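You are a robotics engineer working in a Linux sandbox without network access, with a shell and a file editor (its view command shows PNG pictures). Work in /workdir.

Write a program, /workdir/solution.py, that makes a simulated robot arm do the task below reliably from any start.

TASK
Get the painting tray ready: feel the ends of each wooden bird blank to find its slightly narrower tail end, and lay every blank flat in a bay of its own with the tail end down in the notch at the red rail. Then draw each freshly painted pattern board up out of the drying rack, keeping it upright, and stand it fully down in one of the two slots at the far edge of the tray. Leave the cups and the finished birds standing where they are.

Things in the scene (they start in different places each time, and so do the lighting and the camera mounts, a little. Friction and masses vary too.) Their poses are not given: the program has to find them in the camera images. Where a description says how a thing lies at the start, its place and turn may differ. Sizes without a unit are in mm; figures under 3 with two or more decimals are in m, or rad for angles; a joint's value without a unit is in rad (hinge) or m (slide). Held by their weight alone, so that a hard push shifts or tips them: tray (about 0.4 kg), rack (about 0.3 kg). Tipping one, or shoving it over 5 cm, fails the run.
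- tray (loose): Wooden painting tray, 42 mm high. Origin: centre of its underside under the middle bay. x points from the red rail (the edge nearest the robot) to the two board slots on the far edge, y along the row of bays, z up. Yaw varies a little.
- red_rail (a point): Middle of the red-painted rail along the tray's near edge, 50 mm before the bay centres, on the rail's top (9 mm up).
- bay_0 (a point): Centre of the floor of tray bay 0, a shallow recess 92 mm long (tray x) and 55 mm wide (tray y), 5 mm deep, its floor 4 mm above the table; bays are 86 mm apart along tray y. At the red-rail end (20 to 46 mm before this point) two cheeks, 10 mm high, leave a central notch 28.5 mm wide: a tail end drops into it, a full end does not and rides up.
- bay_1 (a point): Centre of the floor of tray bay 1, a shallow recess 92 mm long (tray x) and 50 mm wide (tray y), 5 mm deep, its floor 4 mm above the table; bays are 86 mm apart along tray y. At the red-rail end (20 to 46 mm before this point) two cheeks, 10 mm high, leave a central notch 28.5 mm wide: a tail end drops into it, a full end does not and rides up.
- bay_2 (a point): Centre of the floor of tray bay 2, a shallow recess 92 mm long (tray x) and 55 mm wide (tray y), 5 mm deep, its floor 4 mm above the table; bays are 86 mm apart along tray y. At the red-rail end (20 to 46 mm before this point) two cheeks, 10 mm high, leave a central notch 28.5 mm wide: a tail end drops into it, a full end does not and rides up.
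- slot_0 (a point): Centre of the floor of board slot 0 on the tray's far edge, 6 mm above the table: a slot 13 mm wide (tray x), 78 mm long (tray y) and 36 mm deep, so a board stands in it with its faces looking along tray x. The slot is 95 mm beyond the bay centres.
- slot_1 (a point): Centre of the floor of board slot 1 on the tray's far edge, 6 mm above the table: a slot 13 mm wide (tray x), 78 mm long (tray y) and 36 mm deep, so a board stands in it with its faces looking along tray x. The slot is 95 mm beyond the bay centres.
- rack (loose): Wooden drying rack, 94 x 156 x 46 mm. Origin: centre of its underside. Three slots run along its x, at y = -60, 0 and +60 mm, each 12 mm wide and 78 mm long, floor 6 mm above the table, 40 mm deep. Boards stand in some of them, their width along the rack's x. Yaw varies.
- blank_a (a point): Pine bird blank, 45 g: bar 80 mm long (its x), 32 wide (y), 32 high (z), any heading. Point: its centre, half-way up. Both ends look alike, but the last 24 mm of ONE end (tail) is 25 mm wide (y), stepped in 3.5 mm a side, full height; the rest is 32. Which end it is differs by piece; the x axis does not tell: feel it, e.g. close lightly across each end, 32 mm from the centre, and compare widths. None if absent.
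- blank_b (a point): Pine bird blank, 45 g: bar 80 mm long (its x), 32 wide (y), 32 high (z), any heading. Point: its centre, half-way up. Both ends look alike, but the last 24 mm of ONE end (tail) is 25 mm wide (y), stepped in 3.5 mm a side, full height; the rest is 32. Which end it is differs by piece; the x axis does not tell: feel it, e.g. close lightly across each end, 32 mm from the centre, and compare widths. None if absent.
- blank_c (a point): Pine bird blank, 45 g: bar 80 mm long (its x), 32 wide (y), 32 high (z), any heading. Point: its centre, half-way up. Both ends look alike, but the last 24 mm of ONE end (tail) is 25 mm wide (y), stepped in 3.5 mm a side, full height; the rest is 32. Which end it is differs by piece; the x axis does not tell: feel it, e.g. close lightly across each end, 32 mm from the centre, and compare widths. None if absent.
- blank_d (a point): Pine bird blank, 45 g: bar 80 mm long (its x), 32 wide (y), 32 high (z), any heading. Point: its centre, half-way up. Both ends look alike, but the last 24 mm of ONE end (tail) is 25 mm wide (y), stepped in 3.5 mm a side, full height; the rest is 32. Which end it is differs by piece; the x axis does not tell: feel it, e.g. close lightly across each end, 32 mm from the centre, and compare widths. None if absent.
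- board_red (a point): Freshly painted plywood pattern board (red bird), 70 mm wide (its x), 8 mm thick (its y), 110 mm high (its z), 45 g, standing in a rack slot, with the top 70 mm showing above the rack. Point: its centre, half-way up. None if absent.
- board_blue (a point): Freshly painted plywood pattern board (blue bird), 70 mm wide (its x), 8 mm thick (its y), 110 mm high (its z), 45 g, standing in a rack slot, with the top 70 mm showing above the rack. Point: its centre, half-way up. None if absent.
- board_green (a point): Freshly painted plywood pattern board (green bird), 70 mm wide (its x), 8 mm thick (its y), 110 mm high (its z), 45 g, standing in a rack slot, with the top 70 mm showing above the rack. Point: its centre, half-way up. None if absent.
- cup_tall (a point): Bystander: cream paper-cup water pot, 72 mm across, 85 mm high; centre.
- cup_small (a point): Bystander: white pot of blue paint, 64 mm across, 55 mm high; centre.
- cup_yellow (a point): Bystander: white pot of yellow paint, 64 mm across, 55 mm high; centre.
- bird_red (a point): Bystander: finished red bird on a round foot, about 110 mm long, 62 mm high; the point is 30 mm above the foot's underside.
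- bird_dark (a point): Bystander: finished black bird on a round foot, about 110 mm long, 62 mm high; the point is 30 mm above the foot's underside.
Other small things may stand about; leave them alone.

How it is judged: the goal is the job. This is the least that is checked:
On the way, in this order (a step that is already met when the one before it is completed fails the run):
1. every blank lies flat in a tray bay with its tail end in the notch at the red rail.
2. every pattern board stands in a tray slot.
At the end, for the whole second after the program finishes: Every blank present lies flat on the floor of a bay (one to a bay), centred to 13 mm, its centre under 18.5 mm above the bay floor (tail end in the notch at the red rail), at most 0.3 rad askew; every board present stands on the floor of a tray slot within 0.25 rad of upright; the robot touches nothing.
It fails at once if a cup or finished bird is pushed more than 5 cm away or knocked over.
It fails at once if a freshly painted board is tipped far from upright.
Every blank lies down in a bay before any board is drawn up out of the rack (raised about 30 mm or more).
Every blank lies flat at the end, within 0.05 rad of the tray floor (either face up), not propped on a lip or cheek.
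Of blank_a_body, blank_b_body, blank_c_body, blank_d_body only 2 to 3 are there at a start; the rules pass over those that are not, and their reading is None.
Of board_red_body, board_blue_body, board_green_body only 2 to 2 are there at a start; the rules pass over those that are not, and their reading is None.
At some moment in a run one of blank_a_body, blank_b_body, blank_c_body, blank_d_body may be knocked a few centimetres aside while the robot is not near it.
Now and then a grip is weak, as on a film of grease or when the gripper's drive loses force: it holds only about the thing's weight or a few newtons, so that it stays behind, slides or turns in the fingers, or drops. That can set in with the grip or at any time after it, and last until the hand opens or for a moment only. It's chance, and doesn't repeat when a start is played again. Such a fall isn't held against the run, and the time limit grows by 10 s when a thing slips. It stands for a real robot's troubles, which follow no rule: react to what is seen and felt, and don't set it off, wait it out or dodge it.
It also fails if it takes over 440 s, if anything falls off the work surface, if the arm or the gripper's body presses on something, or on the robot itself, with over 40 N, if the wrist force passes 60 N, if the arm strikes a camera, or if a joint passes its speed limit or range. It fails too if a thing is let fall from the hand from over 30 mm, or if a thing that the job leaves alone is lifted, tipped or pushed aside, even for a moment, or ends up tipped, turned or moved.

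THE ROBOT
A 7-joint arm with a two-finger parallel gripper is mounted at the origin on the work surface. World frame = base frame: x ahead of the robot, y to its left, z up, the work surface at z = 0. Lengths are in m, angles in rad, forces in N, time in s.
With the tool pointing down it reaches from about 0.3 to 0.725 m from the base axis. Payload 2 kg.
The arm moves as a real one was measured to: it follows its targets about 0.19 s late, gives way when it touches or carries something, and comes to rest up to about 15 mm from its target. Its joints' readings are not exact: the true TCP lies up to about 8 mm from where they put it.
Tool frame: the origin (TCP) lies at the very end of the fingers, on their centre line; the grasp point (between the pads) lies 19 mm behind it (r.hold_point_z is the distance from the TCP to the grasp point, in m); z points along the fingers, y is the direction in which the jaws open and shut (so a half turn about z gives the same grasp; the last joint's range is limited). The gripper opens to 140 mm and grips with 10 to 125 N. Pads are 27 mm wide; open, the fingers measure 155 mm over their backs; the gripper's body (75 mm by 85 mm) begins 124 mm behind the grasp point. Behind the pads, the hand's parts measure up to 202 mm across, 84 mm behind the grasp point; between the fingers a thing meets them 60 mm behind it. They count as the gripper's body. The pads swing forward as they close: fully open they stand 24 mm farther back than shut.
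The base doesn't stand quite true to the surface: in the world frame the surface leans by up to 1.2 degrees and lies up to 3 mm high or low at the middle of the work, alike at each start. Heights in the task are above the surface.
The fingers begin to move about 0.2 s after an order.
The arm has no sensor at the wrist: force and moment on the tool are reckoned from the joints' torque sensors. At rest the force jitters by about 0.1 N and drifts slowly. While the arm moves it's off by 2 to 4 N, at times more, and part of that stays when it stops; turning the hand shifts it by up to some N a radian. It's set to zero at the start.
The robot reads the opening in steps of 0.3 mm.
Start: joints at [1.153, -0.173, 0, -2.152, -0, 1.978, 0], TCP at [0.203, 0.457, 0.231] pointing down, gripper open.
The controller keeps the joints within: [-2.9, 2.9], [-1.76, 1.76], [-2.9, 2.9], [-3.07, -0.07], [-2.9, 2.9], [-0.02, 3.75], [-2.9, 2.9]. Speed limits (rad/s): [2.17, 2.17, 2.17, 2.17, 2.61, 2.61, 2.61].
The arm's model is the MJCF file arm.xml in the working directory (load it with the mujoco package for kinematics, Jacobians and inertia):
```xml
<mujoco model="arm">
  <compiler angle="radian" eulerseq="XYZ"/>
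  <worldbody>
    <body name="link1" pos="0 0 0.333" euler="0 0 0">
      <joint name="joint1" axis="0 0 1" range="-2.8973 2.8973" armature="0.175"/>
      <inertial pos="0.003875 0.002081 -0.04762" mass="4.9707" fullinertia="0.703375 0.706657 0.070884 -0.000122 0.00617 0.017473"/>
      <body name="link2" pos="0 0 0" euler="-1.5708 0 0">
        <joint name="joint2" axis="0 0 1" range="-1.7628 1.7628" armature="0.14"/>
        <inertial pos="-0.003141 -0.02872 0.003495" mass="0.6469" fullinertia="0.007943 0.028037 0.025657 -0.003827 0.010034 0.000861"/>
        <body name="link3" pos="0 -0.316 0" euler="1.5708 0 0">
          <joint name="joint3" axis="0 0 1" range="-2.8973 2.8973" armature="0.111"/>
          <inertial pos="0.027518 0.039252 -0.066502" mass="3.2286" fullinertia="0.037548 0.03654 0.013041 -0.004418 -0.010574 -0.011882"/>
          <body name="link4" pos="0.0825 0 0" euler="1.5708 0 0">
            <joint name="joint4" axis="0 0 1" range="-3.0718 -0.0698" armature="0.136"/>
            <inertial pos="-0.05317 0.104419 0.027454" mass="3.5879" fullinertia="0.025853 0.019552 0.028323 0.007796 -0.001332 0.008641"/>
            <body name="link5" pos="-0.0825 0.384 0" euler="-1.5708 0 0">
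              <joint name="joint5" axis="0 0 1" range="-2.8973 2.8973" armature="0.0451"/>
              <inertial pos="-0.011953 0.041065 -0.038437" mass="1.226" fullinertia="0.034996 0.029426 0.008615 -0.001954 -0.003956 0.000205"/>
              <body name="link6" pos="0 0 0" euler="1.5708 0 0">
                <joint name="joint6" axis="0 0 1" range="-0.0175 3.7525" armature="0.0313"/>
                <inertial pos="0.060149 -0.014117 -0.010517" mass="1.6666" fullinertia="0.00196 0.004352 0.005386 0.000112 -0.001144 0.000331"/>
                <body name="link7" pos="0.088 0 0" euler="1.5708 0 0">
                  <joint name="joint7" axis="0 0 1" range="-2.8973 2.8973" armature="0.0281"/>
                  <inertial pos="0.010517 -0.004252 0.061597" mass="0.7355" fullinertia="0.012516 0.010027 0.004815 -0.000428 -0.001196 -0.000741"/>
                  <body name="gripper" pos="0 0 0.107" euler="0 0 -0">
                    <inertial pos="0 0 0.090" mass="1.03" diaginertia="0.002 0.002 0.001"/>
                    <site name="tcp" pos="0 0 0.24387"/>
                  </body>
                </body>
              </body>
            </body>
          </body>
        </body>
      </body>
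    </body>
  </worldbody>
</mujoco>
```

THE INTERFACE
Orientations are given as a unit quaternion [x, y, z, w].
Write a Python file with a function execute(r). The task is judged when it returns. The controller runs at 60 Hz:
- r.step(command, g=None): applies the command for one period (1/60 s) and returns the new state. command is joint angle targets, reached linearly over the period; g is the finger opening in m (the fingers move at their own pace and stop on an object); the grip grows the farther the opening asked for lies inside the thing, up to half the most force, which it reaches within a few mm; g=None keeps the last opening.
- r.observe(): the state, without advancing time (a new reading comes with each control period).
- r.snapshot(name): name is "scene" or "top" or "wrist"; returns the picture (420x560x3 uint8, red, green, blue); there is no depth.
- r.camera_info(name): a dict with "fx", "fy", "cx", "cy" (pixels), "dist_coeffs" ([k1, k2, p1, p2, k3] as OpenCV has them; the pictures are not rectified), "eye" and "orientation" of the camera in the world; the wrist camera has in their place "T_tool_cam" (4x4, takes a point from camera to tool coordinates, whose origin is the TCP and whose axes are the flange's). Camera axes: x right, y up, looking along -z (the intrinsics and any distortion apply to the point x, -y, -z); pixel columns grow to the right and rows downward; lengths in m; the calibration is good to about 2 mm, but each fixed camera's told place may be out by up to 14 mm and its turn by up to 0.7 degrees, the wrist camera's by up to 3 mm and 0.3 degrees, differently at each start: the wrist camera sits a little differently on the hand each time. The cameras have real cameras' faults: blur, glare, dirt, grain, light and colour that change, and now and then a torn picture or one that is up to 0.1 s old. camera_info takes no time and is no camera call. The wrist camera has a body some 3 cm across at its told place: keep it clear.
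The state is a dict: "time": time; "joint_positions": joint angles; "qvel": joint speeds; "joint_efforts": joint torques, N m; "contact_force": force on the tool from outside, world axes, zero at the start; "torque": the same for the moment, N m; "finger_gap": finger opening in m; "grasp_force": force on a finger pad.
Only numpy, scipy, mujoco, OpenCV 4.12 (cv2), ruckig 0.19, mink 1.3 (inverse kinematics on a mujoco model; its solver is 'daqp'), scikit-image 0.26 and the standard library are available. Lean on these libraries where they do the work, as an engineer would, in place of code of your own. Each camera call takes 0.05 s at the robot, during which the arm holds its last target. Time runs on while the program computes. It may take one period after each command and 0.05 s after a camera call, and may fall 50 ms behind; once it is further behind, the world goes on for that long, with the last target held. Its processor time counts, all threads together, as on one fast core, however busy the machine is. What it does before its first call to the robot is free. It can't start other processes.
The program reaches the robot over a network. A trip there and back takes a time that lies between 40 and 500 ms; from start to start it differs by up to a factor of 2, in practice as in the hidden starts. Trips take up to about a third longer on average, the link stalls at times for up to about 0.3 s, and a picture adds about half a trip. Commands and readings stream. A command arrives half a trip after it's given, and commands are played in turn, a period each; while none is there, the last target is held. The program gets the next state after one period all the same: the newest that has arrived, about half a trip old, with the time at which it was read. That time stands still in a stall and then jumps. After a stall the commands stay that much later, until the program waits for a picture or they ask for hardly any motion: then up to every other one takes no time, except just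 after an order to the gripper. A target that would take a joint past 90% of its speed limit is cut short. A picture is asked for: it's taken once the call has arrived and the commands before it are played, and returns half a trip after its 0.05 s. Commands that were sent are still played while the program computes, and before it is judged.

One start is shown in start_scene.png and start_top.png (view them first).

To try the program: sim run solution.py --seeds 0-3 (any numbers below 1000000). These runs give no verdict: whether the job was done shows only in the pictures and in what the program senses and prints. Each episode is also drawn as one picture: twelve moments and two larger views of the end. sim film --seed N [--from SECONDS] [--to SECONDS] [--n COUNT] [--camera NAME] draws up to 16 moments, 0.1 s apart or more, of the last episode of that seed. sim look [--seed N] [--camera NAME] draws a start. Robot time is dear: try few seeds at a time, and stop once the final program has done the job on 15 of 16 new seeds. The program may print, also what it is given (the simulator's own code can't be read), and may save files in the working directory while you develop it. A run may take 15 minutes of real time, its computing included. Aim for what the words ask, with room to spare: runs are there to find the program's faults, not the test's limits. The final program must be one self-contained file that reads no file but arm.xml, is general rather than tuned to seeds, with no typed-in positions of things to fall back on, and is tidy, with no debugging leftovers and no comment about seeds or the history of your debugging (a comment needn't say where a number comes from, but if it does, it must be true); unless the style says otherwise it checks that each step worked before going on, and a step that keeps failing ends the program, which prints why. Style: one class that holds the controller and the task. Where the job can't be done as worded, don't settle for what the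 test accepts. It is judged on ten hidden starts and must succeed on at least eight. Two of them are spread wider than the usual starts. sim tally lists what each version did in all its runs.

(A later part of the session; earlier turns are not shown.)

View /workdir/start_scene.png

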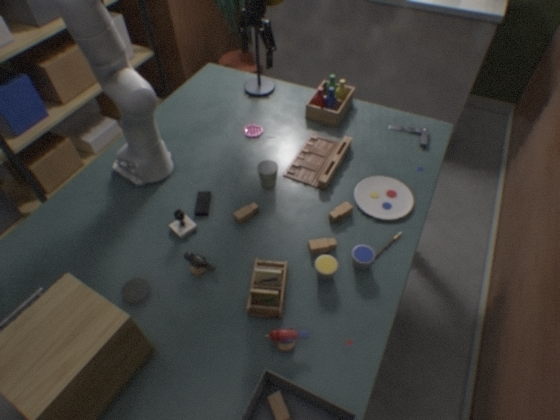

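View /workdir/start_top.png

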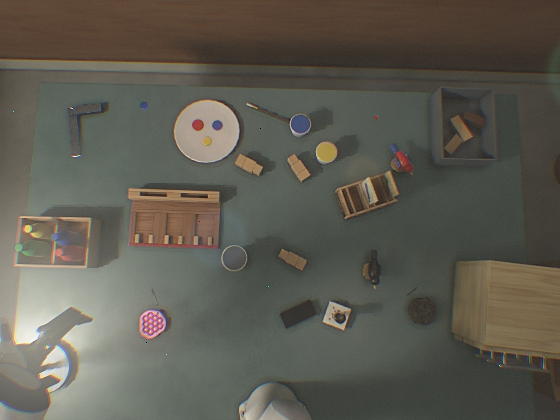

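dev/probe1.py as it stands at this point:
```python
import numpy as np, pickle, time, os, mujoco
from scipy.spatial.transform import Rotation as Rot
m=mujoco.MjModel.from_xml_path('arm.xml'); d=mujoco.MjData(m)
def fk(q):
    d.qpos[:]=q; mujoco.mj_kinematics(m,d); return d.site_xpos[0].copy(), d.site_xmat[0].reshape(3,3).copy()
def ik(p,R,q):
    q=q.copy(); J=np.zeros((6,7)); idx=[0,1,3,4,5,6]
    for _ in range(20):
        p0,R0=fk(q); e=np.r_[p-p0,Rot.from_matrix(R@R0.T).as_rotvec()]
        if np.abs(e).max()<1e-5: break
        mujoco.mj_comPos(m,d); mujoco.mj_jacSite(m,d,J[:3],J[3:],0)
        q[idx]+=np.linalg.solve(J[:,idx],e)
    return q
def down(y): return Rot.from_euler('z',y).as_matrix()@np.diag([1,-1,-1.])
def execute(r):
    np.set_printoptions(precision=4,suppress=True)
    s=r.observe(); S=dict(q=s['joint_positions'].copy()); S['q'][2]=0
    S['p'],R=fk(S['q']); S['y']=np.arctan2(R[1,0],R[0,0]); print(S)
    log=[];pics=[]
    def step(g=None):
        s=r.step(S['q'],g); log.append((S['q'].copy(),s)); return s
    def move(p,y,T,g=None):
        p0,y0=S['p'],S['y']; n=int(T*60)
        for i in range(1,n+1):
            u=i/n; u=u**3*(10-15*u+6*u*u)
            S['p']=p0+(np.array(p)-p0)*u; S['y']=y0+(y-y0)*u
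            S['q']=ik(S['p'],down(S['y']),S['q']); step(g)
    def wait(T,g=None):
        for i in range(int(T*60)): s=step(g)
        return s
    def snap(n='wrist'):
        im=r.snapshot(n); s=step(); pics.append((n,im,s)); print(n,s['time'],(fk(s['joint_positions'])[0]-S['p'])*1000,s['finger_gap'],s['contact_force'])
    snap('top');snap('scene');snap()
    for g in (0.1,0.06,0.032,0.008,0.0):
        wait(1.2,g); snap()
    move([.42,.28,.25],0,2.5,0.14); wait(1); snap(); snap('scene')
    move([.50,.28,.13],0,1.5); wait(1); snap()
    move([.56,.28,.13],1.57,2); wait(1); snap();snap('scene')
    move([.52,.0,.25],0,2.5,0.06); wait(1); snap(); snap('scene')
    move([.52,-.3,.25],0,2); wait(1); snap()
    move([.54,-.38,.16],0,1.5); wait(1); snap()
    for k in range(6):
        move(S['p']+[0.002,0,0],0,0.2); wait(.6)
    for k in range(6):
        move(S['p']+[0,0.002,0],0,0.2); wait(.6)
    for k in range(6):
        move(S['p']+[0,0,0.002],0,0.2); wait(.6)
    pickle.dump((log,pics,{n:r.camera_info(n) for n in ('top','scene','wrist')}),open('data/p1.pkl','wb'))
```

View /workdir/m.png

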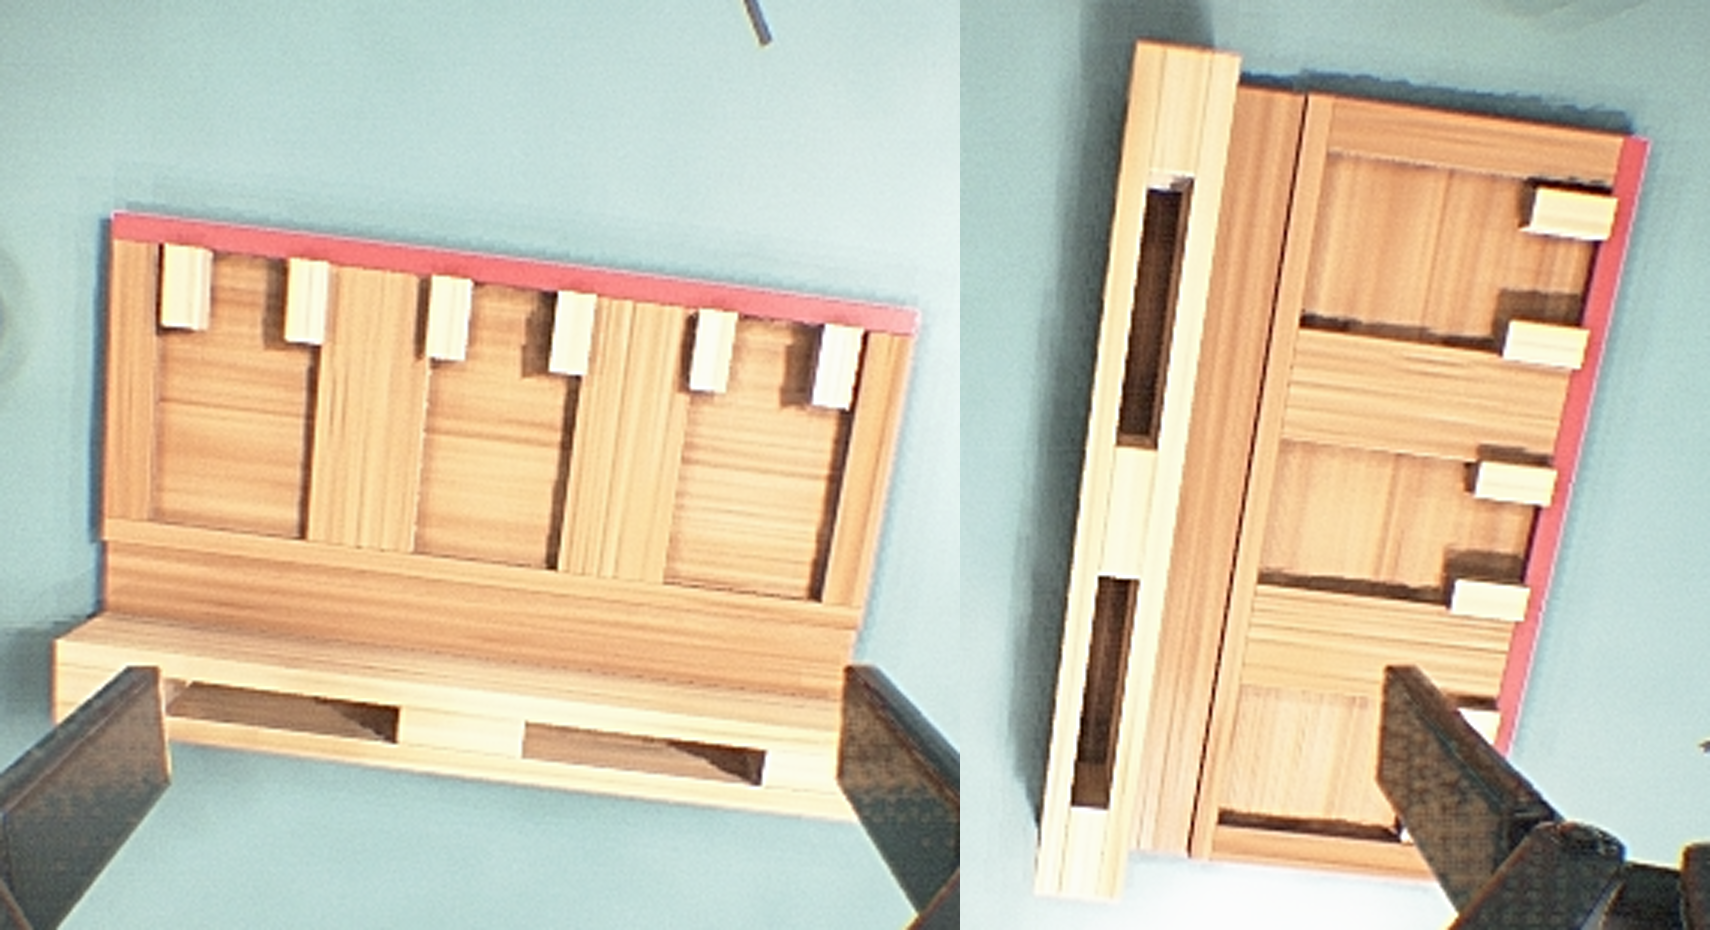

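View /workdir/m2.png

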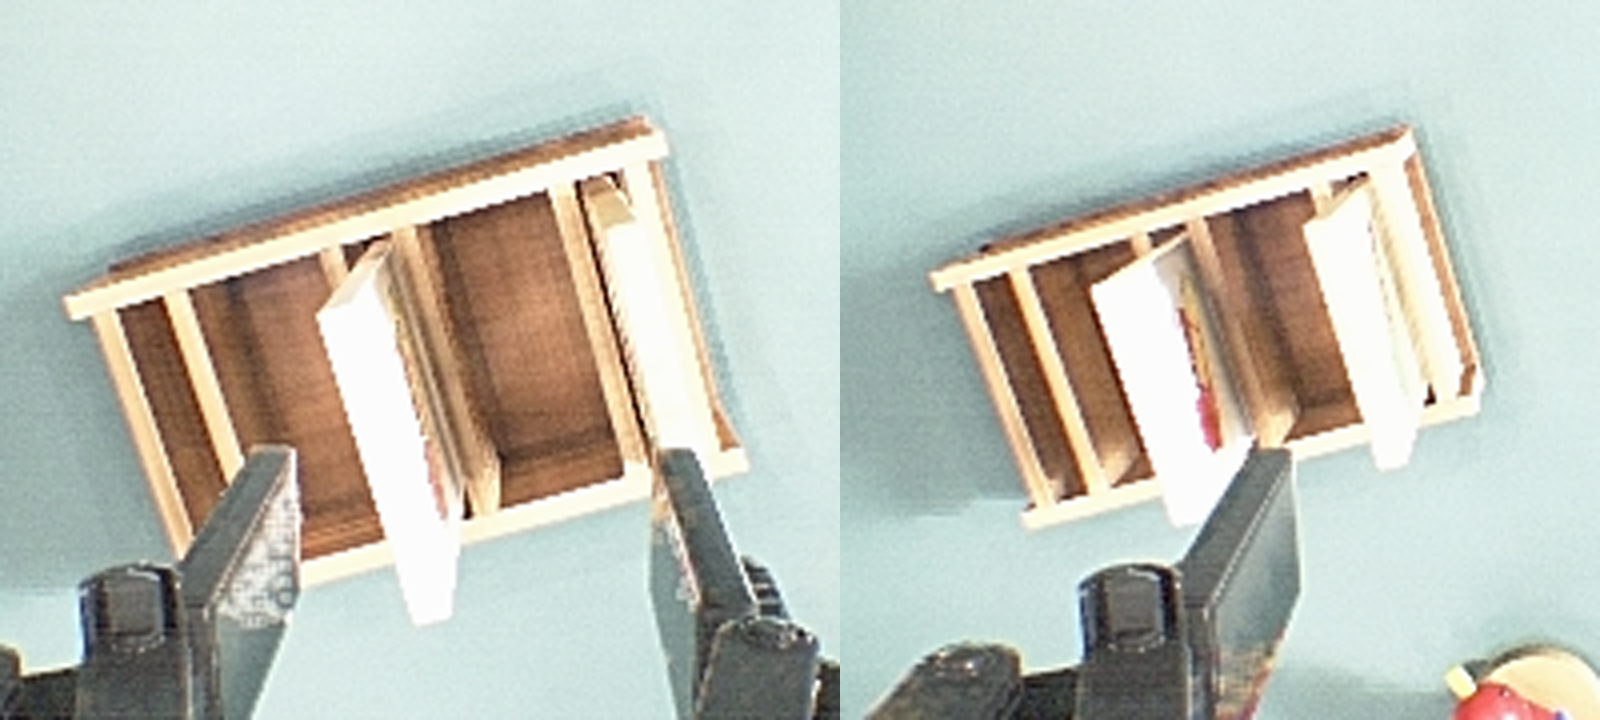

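```bash
cd /workdir; cat > dev/probe2.py <<'E'
import numpy as np, pickle, time, os, mujoco
src=open('dev/probe1.py').read().split('def execute')[0]; exec(src)
def execute(r):
    s=r.observe(); S=dict(q=s['joint_positions'].copy()); S['q'][2]=0
    S['p'],R=fk(S['q']); S['y']=np.arctan2(R[1,0],R[0,0])
    log=[];pics=[]
    def step(g=None,dq=0):
        s=r.step(S['q']+dq,g); log.append((S['q']+dq,s)); return s
    def move(p,y,T,g=None):
        p0,y0=S['p'],S['y']; n=int(T*60)
        for i in range(1,n+1):
            u=i/n; u=u**3*(10-15*u+6*u*u)
            S['p']=p0+(np.array(p)-p0)*u; S['y']=y0+(y-y0)*u
            S['q']=ik(S['p'],down(S['y']),S['q']); step(g)
    def wait(T,g=None):
        for i in range(int(T*60)): s=step(g)
    def snap(n='wrist'):
        im=r.snapshot(n); s=step(); pics.append((n,im,s))
    def wiggle(T,seed):
        rng=np.random.default_rng(seed); f=rng.uniform(.08,.3,(2,7)); ph=rng.uniform(0,6.3,(2,7))
        A=np.array([.04,.035,.04,.04,.06,.06,.08])
        for i in range(int(T*60)):
            t=i/60; w=min(1,t/1.5,(T-t)/1.5)
            step(dq=w*A*np.sin(2*np.pi*f*t+ph).sum(0))
    snap('top');snap('scene');snap()
    wait(1.2,.06); snap(); wait(1.2,.0); snap()
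    move([.52,.25,.25],0,2.5,0.14); wait(1); snap(); wiggle(20,0); wait(1)
    move([.52,.25,.12],0,1.5); wait(1); snap()
    move([.58,.25,.12],1.57,2); wait(1); snap()
    move([.60,-.05,.25],0,2.5); wait(1); snap()
    move([.58,-.35,.25],0,2); wait(1); snap(); wiggle(20,1); wait(1)
    move([.58,-.35,.18],-1.,2); wait(1); snap()
    pickle.dump((log,pics,{n:r.camera_info(n) for n in ('top','scene','wrist')}),open('data/p2.pkl','wb'))
E
sim run dev/probe2.py --seeds 1
cat > dev/a2.py <<'E'
import sys; sys.path.insert(0,'dev')
from probe1 import *
import cv2
np.set_printoptions(precision=3,suppress=True,linewidth=200)
log,pics,info=pickle.load(open('data/p2.pkl','rb'))
print(info)
t=np.array([s['time'] for q,s in log]); off=t-np.arange(len(t))/60
print(off[::40])
W=[p[1][...,::-1] for p in pics if p[0]=='wrist']
cv2.imwrite('m.png',np.vstack([np.hstack(W[0:3]),np.hstack(W[3:6]),np.hstack(W[6:9])]))
E
python dev/a2.py
```

View /workdir/m.png

```text
seed 1: ran (70.96 s, 0.09 s of it while the program computed)
  peaks (forces smoothed over 0.04 s; joint_speed as a share of its limit): {'wrist_N': 0.88, 'joint_speed': 0.57}
seed 1 drawn, picture: /workdir/pics/film_3_1.png
1 run
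{'top': {'fx': 404.2675, 'fy': 404.39000000000004, 'cx': 282.69666666666666, 'cy': 211.36083333333335, 'dist_coeffs': array([ 0.006, -0.044, -0.   , -0.   ,  0.03 ]), 'eye': array([ 0.362, -0.006,  1.187]), 'orientation': array([ 0.051, -0.057, -0.7  ,  0.71 ])}, 'scene': {'fx': 376.075, 'fy': 375.90000000000003, 'cx': 280.375, 'cy': 209.85, 'dist_coeffs': array([-0.028,  0.018,  0.   ,  0.   ,  0.   ]), 'eye': array([ 0.872, -0.701,  0.969]), 'orientation': array([0.327, 0.071, 0.207, 0.919])}, 'wrist': {'fx': 342.44, 'fy': 342.04625000000004, 'cx': 282.32625, 'cy': 209.6225, 'dist_coeffs': array([-0.055,  0.06 ,  0.   ,  0.001, -0.02 ]), 'T_tool_cam': array([[ 0.001, -0.97 , -0.243, -0.082],
       [-1.   , -0.001,  0.   , -0.009],
       [-0.   ,  0.243, -0.97 , -0.224],
       [ 0.   ,  0.   ,  0.   ,  1.   ]])}}
[0.408 1.6   2.142 2.15  2.742 2.742 2.742 2.708 2.733 3.35  3.342 3.358 3.333 3.333 3.358 3.358 3.358 3.342 3.342 3.358 3.333 3.358 3.35  3.35  3.342 3.358 3.35  3.35  3.35  3.342 3.317 3.342 3.358
 3.342 3.35  3.35  3.358 3.35  3.358 3.358 3.342 3.358 3.35  3.358 3.35  3.908 3.925 3.908 3.9   4.45  4.483 4.483 4.45  4.492 4.475 5.083 5.042 5.083 5.075 5.658 5.65  5.658 5.65  5.658 5.65  5.65
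 5.642 5.658 5.65  5.65  5.65  5.658 5.65  5.65  5.658 5.625 5.65  5.625 5.65  5.65  5.633 5.65  5.65  5.65  5.642 5.658 5.65  5.65  5.65  5.617 5.658 5.633 5.633 5.65  5.65 ]
```

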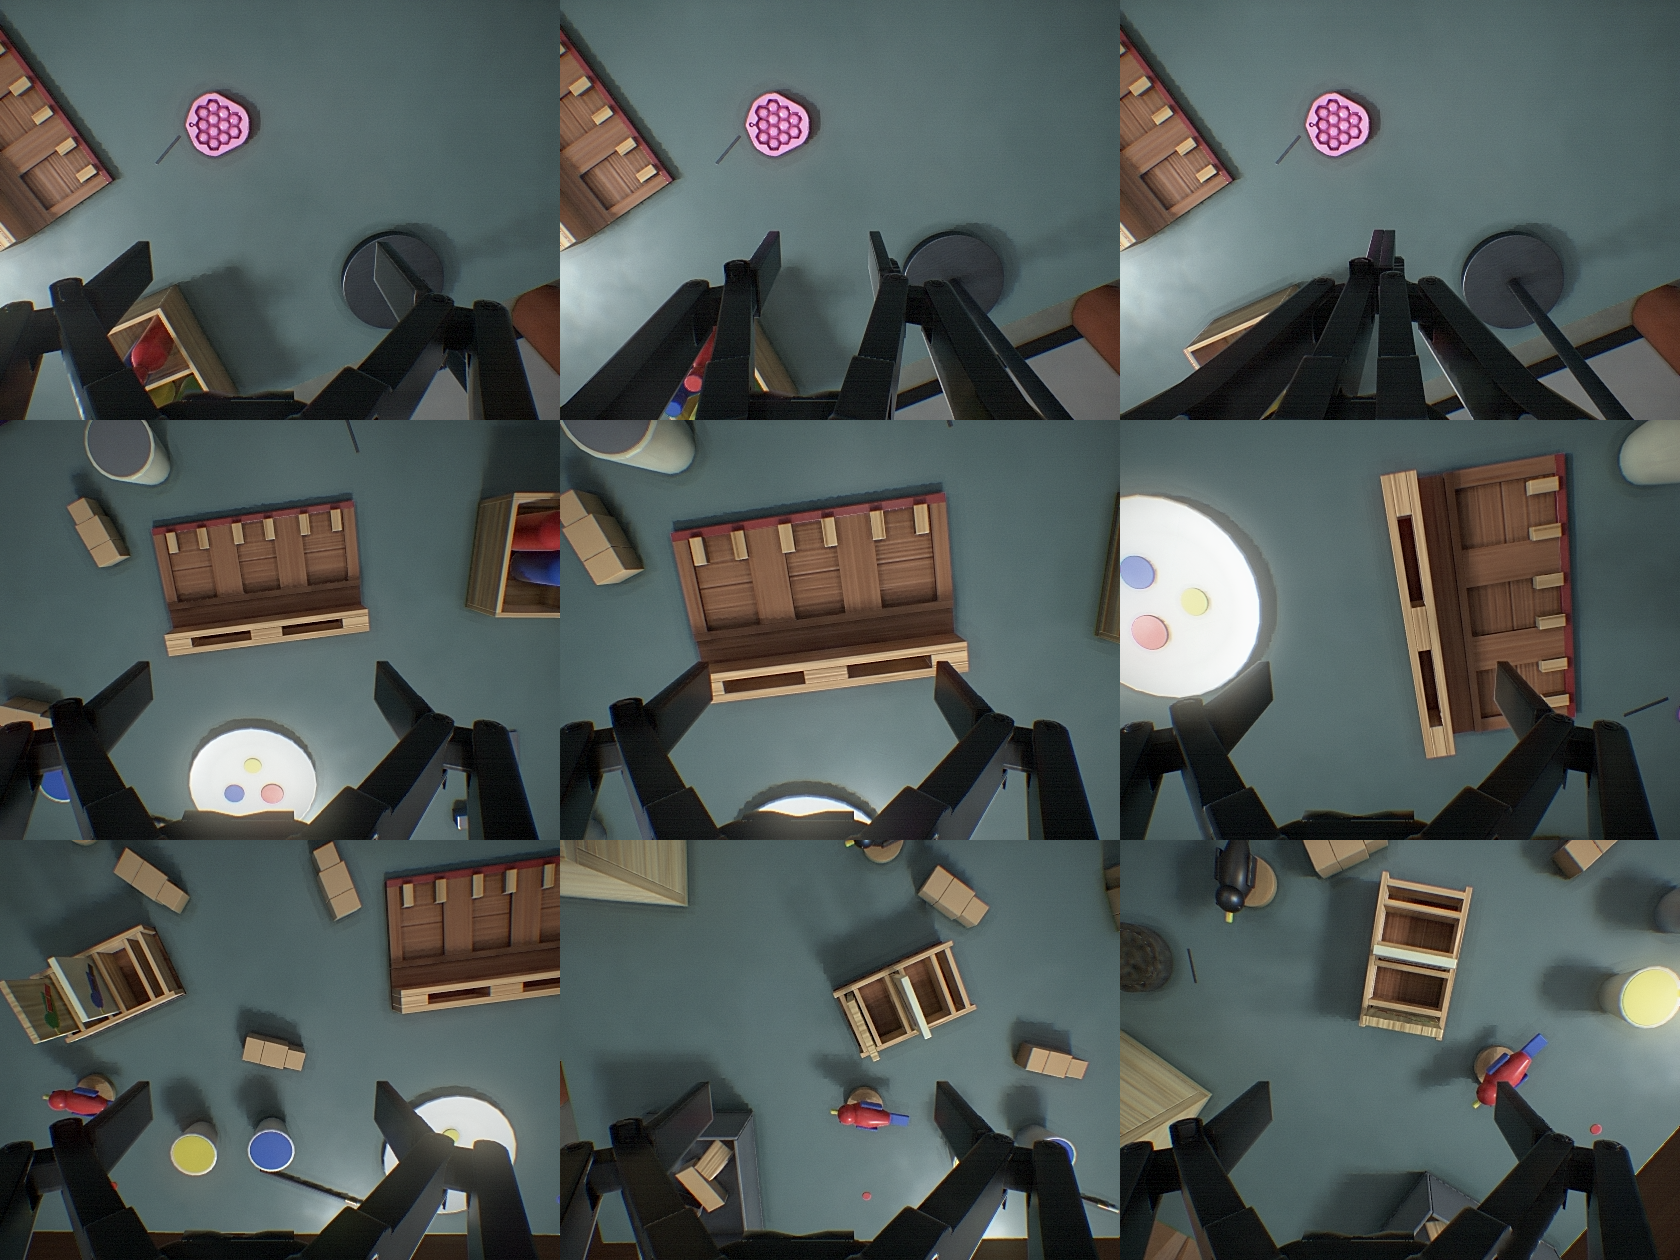

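```bash
cd /workdir; cat > dev/a3.py <<'E'
import sys; sys.path.insert(0,'dev')
from probe1 import *
from scipy.optimize import least_squares
from scipy.signal import savgol_filter as sg
np.set_printoptions(precision=3,suppress=True,linewidth=200)
def prep(fn):
    log,pics,info=pickle.load(open(fn,'rb'))
    t=np.array([s['time'] for q,s in log]); off=t-np.arange(len(t))/60
    C=np.array([q for q,s in log]); Q=np.array([s['joint_positions'] for q,s in log])
    cuts=[0]+[i for i,(q,s) in enumerate(log) if any(s is p[2] for p in pics)]+[len(log)]
    segs=[]
    for a,b in zip(cuts[:-1],cuts[1:]):
        if b-a<140: continue
        o=np.percentile(off[a+30:b],80); tc=np.arange(a,b)/60+o
        tt,ix=np.unique(t[a:b],return_index=True); g=np.arange(tt[0],tt[-1],1/60)
        q=np.stack([np.interp(g,tt,Q[a:b][ix,j]) for j in range(7)],1)
        v=sg(q,13,3,deriv=1,delta=1/60,axis=0); acc=sg(q,19,3,deriv=2,delta=1/60,axis=0)
        Js=[];Ma=[];G=[]
        for k in range(len(g)):
            d.qpos[:]=q[k]; d.qvel[:]=0; mujoco.mj_forward(m,d); J=np.zeros((6,7)); 
            p=d.site_xpos[0]-d.site_xmat[0].reshape(3,3)[:,2]*0.24387
            mujoco.mj_jac(m,d,J[:3],J[3:],p,m.nbody-1); Js.append(J); y=np.zeros(7); mujoco.mj_mulM(m,d,y,acc[k]); Ma.append(y); G.append(d.qfrc_bias.copy())
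        segs.append(dict(tc=tc,C=C[a:b],g=g,q=q,v=v,J=np.array(Js),Ma=np.array(Ma),G=np.array(G)))
    return segs
Kq=np.array([40,30,50,25,35,25,10.]);Dq=np.array([4,6,5,5,3,2,1.])
def tau(x,s):
    dl,kt,kr,dt,dr=x[:5]; dq=x[5:12]; kq=x[26:33]
    c=np.stack([np.interp(s['g']-dl,s['tc'],s['C'][:,j]) for j in range(7)],1); e=c-s['q']; J=s['J']
    F=np.einsum('nij,nj->ni',J,e)*np.repeat([kt,kr],3)-np.einsum('nij,nj->ni',J,s['v'])*np.repeat([dt,dr],3)
    return kq*e-dq*s['v']+np.einsum('nij,ni->nj',J,F)-s['Ma']
def res(x,segs):
    out=[]
    for s in segs:
        r=tau(x,s)-x[12:19]*np.sign(s['v'])-x[19:26]
        out.append(r[(np.abs(s['v'])>0.01)])
    return np.r_[np.concatenate(out),(x[26:33]/Kq-1)*30]
if __name__=='__main__':
  for fn in sys.argv[1:]:
    segs=prep(fn)
    x0=np.r_[.35,400,15,37,2,Dq,np.ones(7)*.5,np.zeros(7),Kq]
    o=least_squares(res,x0,args=(segs,),loss='soft_l1',f_scale=.1,x_scale=np.abs(x0)+.1); x=o.x
    print(x[:5],'\nD',x[5:12],'\nf',x[12:19],'\nb',x[19:26],'\nK',x[26:],np.median(abs(o.fun)))
    for j in range(7):
        T=np.concatenate([tau(x,s)[:,j] for s in segs]); V=np.concatenate([s['v'][:,j] for s in segs])
        bins=[-1,-.2,-.08,-.04,-.02,-.01,-.003,-.001,.001,.003,.01,.02,.04,.08,.2,1]
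        print(j+1,np.array([np.median(T[(V>a)&(V<=b)]) if ((V>a)&(V<=b)).any() else np.nan for a,b in zip(bins[:-1],bins[1:])]),np.percentile(T[abs(V)<.001],[1,99]))
    for s in segs:
        T=tau(x,s); print('seg',np.array([[np.median(T[sg_*s['v'][:,j]>.01,j]) if (sg_*s['v'][:,j]>.01).any() else np.nan for sg_ in (1,-1)] for j in range(7)]).T.ravel())
E
python dev/a3.py data/p2.pkl data/p1.pkl
```

```text
[ 0.156 54.806  0.397 18.811  0.202] 
D [2.429 3.73  2.994 0.998 1.01  0.824 0.02 ] 
f [0.128 0.209 0.031 0.101 0.042 0.053 0.009] 
b [-0.033 -0.018  0.018 -0.049  0.007 -0.016 -0.002] 
K [6.409 8.889 5.041 2.224 2.507 2.275 0.191] 0.023467494629965772
1 [-0.165 -0.254 -0.181 -0.176 -0.167 -0.162 -0.166  0.011  0.138  0.094  0.081  0.078  0.094  0.086    nan] [-0.399  0.373]
2 [   nan -0.231 -0.262 -0.182 -0.19  -0.238 -0.257  0.015  0.224  0.196  0.146  0.171  0.247  0.202  0.138] [-0.588  0.492]
3 [   nan  0.009  0.005 -0.029 -0.001 -0.106 -0.107 -0.035  0.014  0.047  0.061  0.033  0.051  0.073    nan] [-0.524  0.365]
4 [ 0.071 -0.156 -0.135 -0.142 -0.141 -0.131 -0.161 -0.023  0.071  0.059  0.057  0.045  0.052  0.044  0.047] [-0.353  0.302]
5 [   nan -0.036 -0.034 -0.034 -0.033 -0.033 -0.02   0.001  0.038  0.049  0.047  0.044  0.046  0.044    nan] [-0.099  0.116]
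6 [   nan -0.074 -0.062 -0.059 -0.065 -0.063 -0.063 -0.027  0.037  0.031  0.024  0.029  0.036  0.045  0.018] [-0.14   0.097]
7 [-0.026 -0.009 -0.007 -0.005 -0.01  -0.008 -0.007  0.002  0.009  0.009  0.011  0.008  0.008  0.009  0.003] [-0.018  0.029]
seg [   nan  0.184    nan  0.074    nan    nan -0.002 -0.214  0.013  0.038    nan    nan -0.051    nan]
seg [ 0.17   0.159  0.07   0.059  0.065  0.043  0.008 -0.044 -0.278  0.01  -0.16  -0.038 -0.075 -0.007]
seg [   nan  0.222    nan  0.05     nan  0.066    nan -0.165    nan  0.024    nan    nan -0.059 -0.014]
seg [   nan    nan    nan  0.117    nan    nan  0.006 -0.112 -0.22     nan    nan    nan -0.06     nan]
seg [   nan  0.224    nan  0.035    nan    nan    nan -0.252    nan    nan    nan    nan -0.049 -0.025]
seg [ 0.071  0.23   0.031  0.027  0.033  0.039  0.008 -0.212 -0.233 -0.053 -0.133 -0.033 -0.074 -0.008]
[ 0.035 33.427  0.41  14.263  0.161] 
D [  1.127   3.146 -26.016   0.078  23.997   0.565   0.011] 
f [-0.22   0.243 -0.131  0.008 -1.037  0.026  0.013] 
b [-0.314 -0.034  0.052 -0.031 -0.103 -0.016  0.006] 
K [ 2.477  7.69  50.    -0.133 35.     1.183 -0.019] 0.036693752744306606
1 [-0.045 -0.064 -0.047 -0.117 -0.199 -0.201 -0.15  -0.007  0.067 -0.013    nan    nan    nan    nan    nan] [-0.412  0.067]
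2 [-0.339 -0.267 -0.114 -0.17  -0.175 -0.136 -0.187  0.078  0.257  0.211  0.146  0.24   0.213  0.237  0.094] [-0.684  1.108]
3 [  nan   nan   nan   nan 0.181 0.083 0.385 0.322 0.375 0.406   nan   nan   nan   nan   nan] [-0.377  0.708]
4 [-0.052 -0.087 -0.026  0.02  -0.032 -0.042  0.139 -0.015 -0.01  -0.009  0.009 -0.017 -0.006 -0.025 -0.016] [-0.296  0.335]
5 [nan nan nan nan nan nan nan -0. nan nan nan nan nan nan nan] [-0.136  0.026]
6 [   nan -0.045 -0.034 -0.034 -0.034 -0.033 -0.035 -0.009  0.     0.009  0.01   0.003 -0.006  0.002  0.012] [-0.06   0.112]
7 [-0.01  -0.005 -0.008 -0.007 -0.008 -0.007 -0.005  0.     0.006  0.007  0.008  0.01   0.009  0.008  0.024] [-0.009  0.037]
seg [   nan  0.055    nan  0.028    nan    nan  0.01  -0.064 -0.117  0.181 -0.023    nan -0.036    nan]
seg [   nan  0.198    nan -0.145    nan -0.004    nan  0.001    nan    nan    nan    nan    nan -0.006]
seg [   nan  0.216    nan -0.022    nan    nan    nan  0.013    nan    nan    nan    nan -0.032 -0.013]
seg [   nan    nan    nan    nan    nan    nan  0.019 -0.034 -0.341    nan -0.063    nan -0.048    nan]
seg [   nan  0.32     nan  0.005    nan    nan    nan -0.53     nan    nan    nan    nan -0.03  -0.005]
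seg [   nan  0.482    nan -0.074    nan  0.009    nan -0.116    nan    nan    nan    nan    nan -0.005]
seg [   nan  0.125    nan  0.003    nan    nan    nan    nan -0.046    nan    nan    nan    nan    nan]
```

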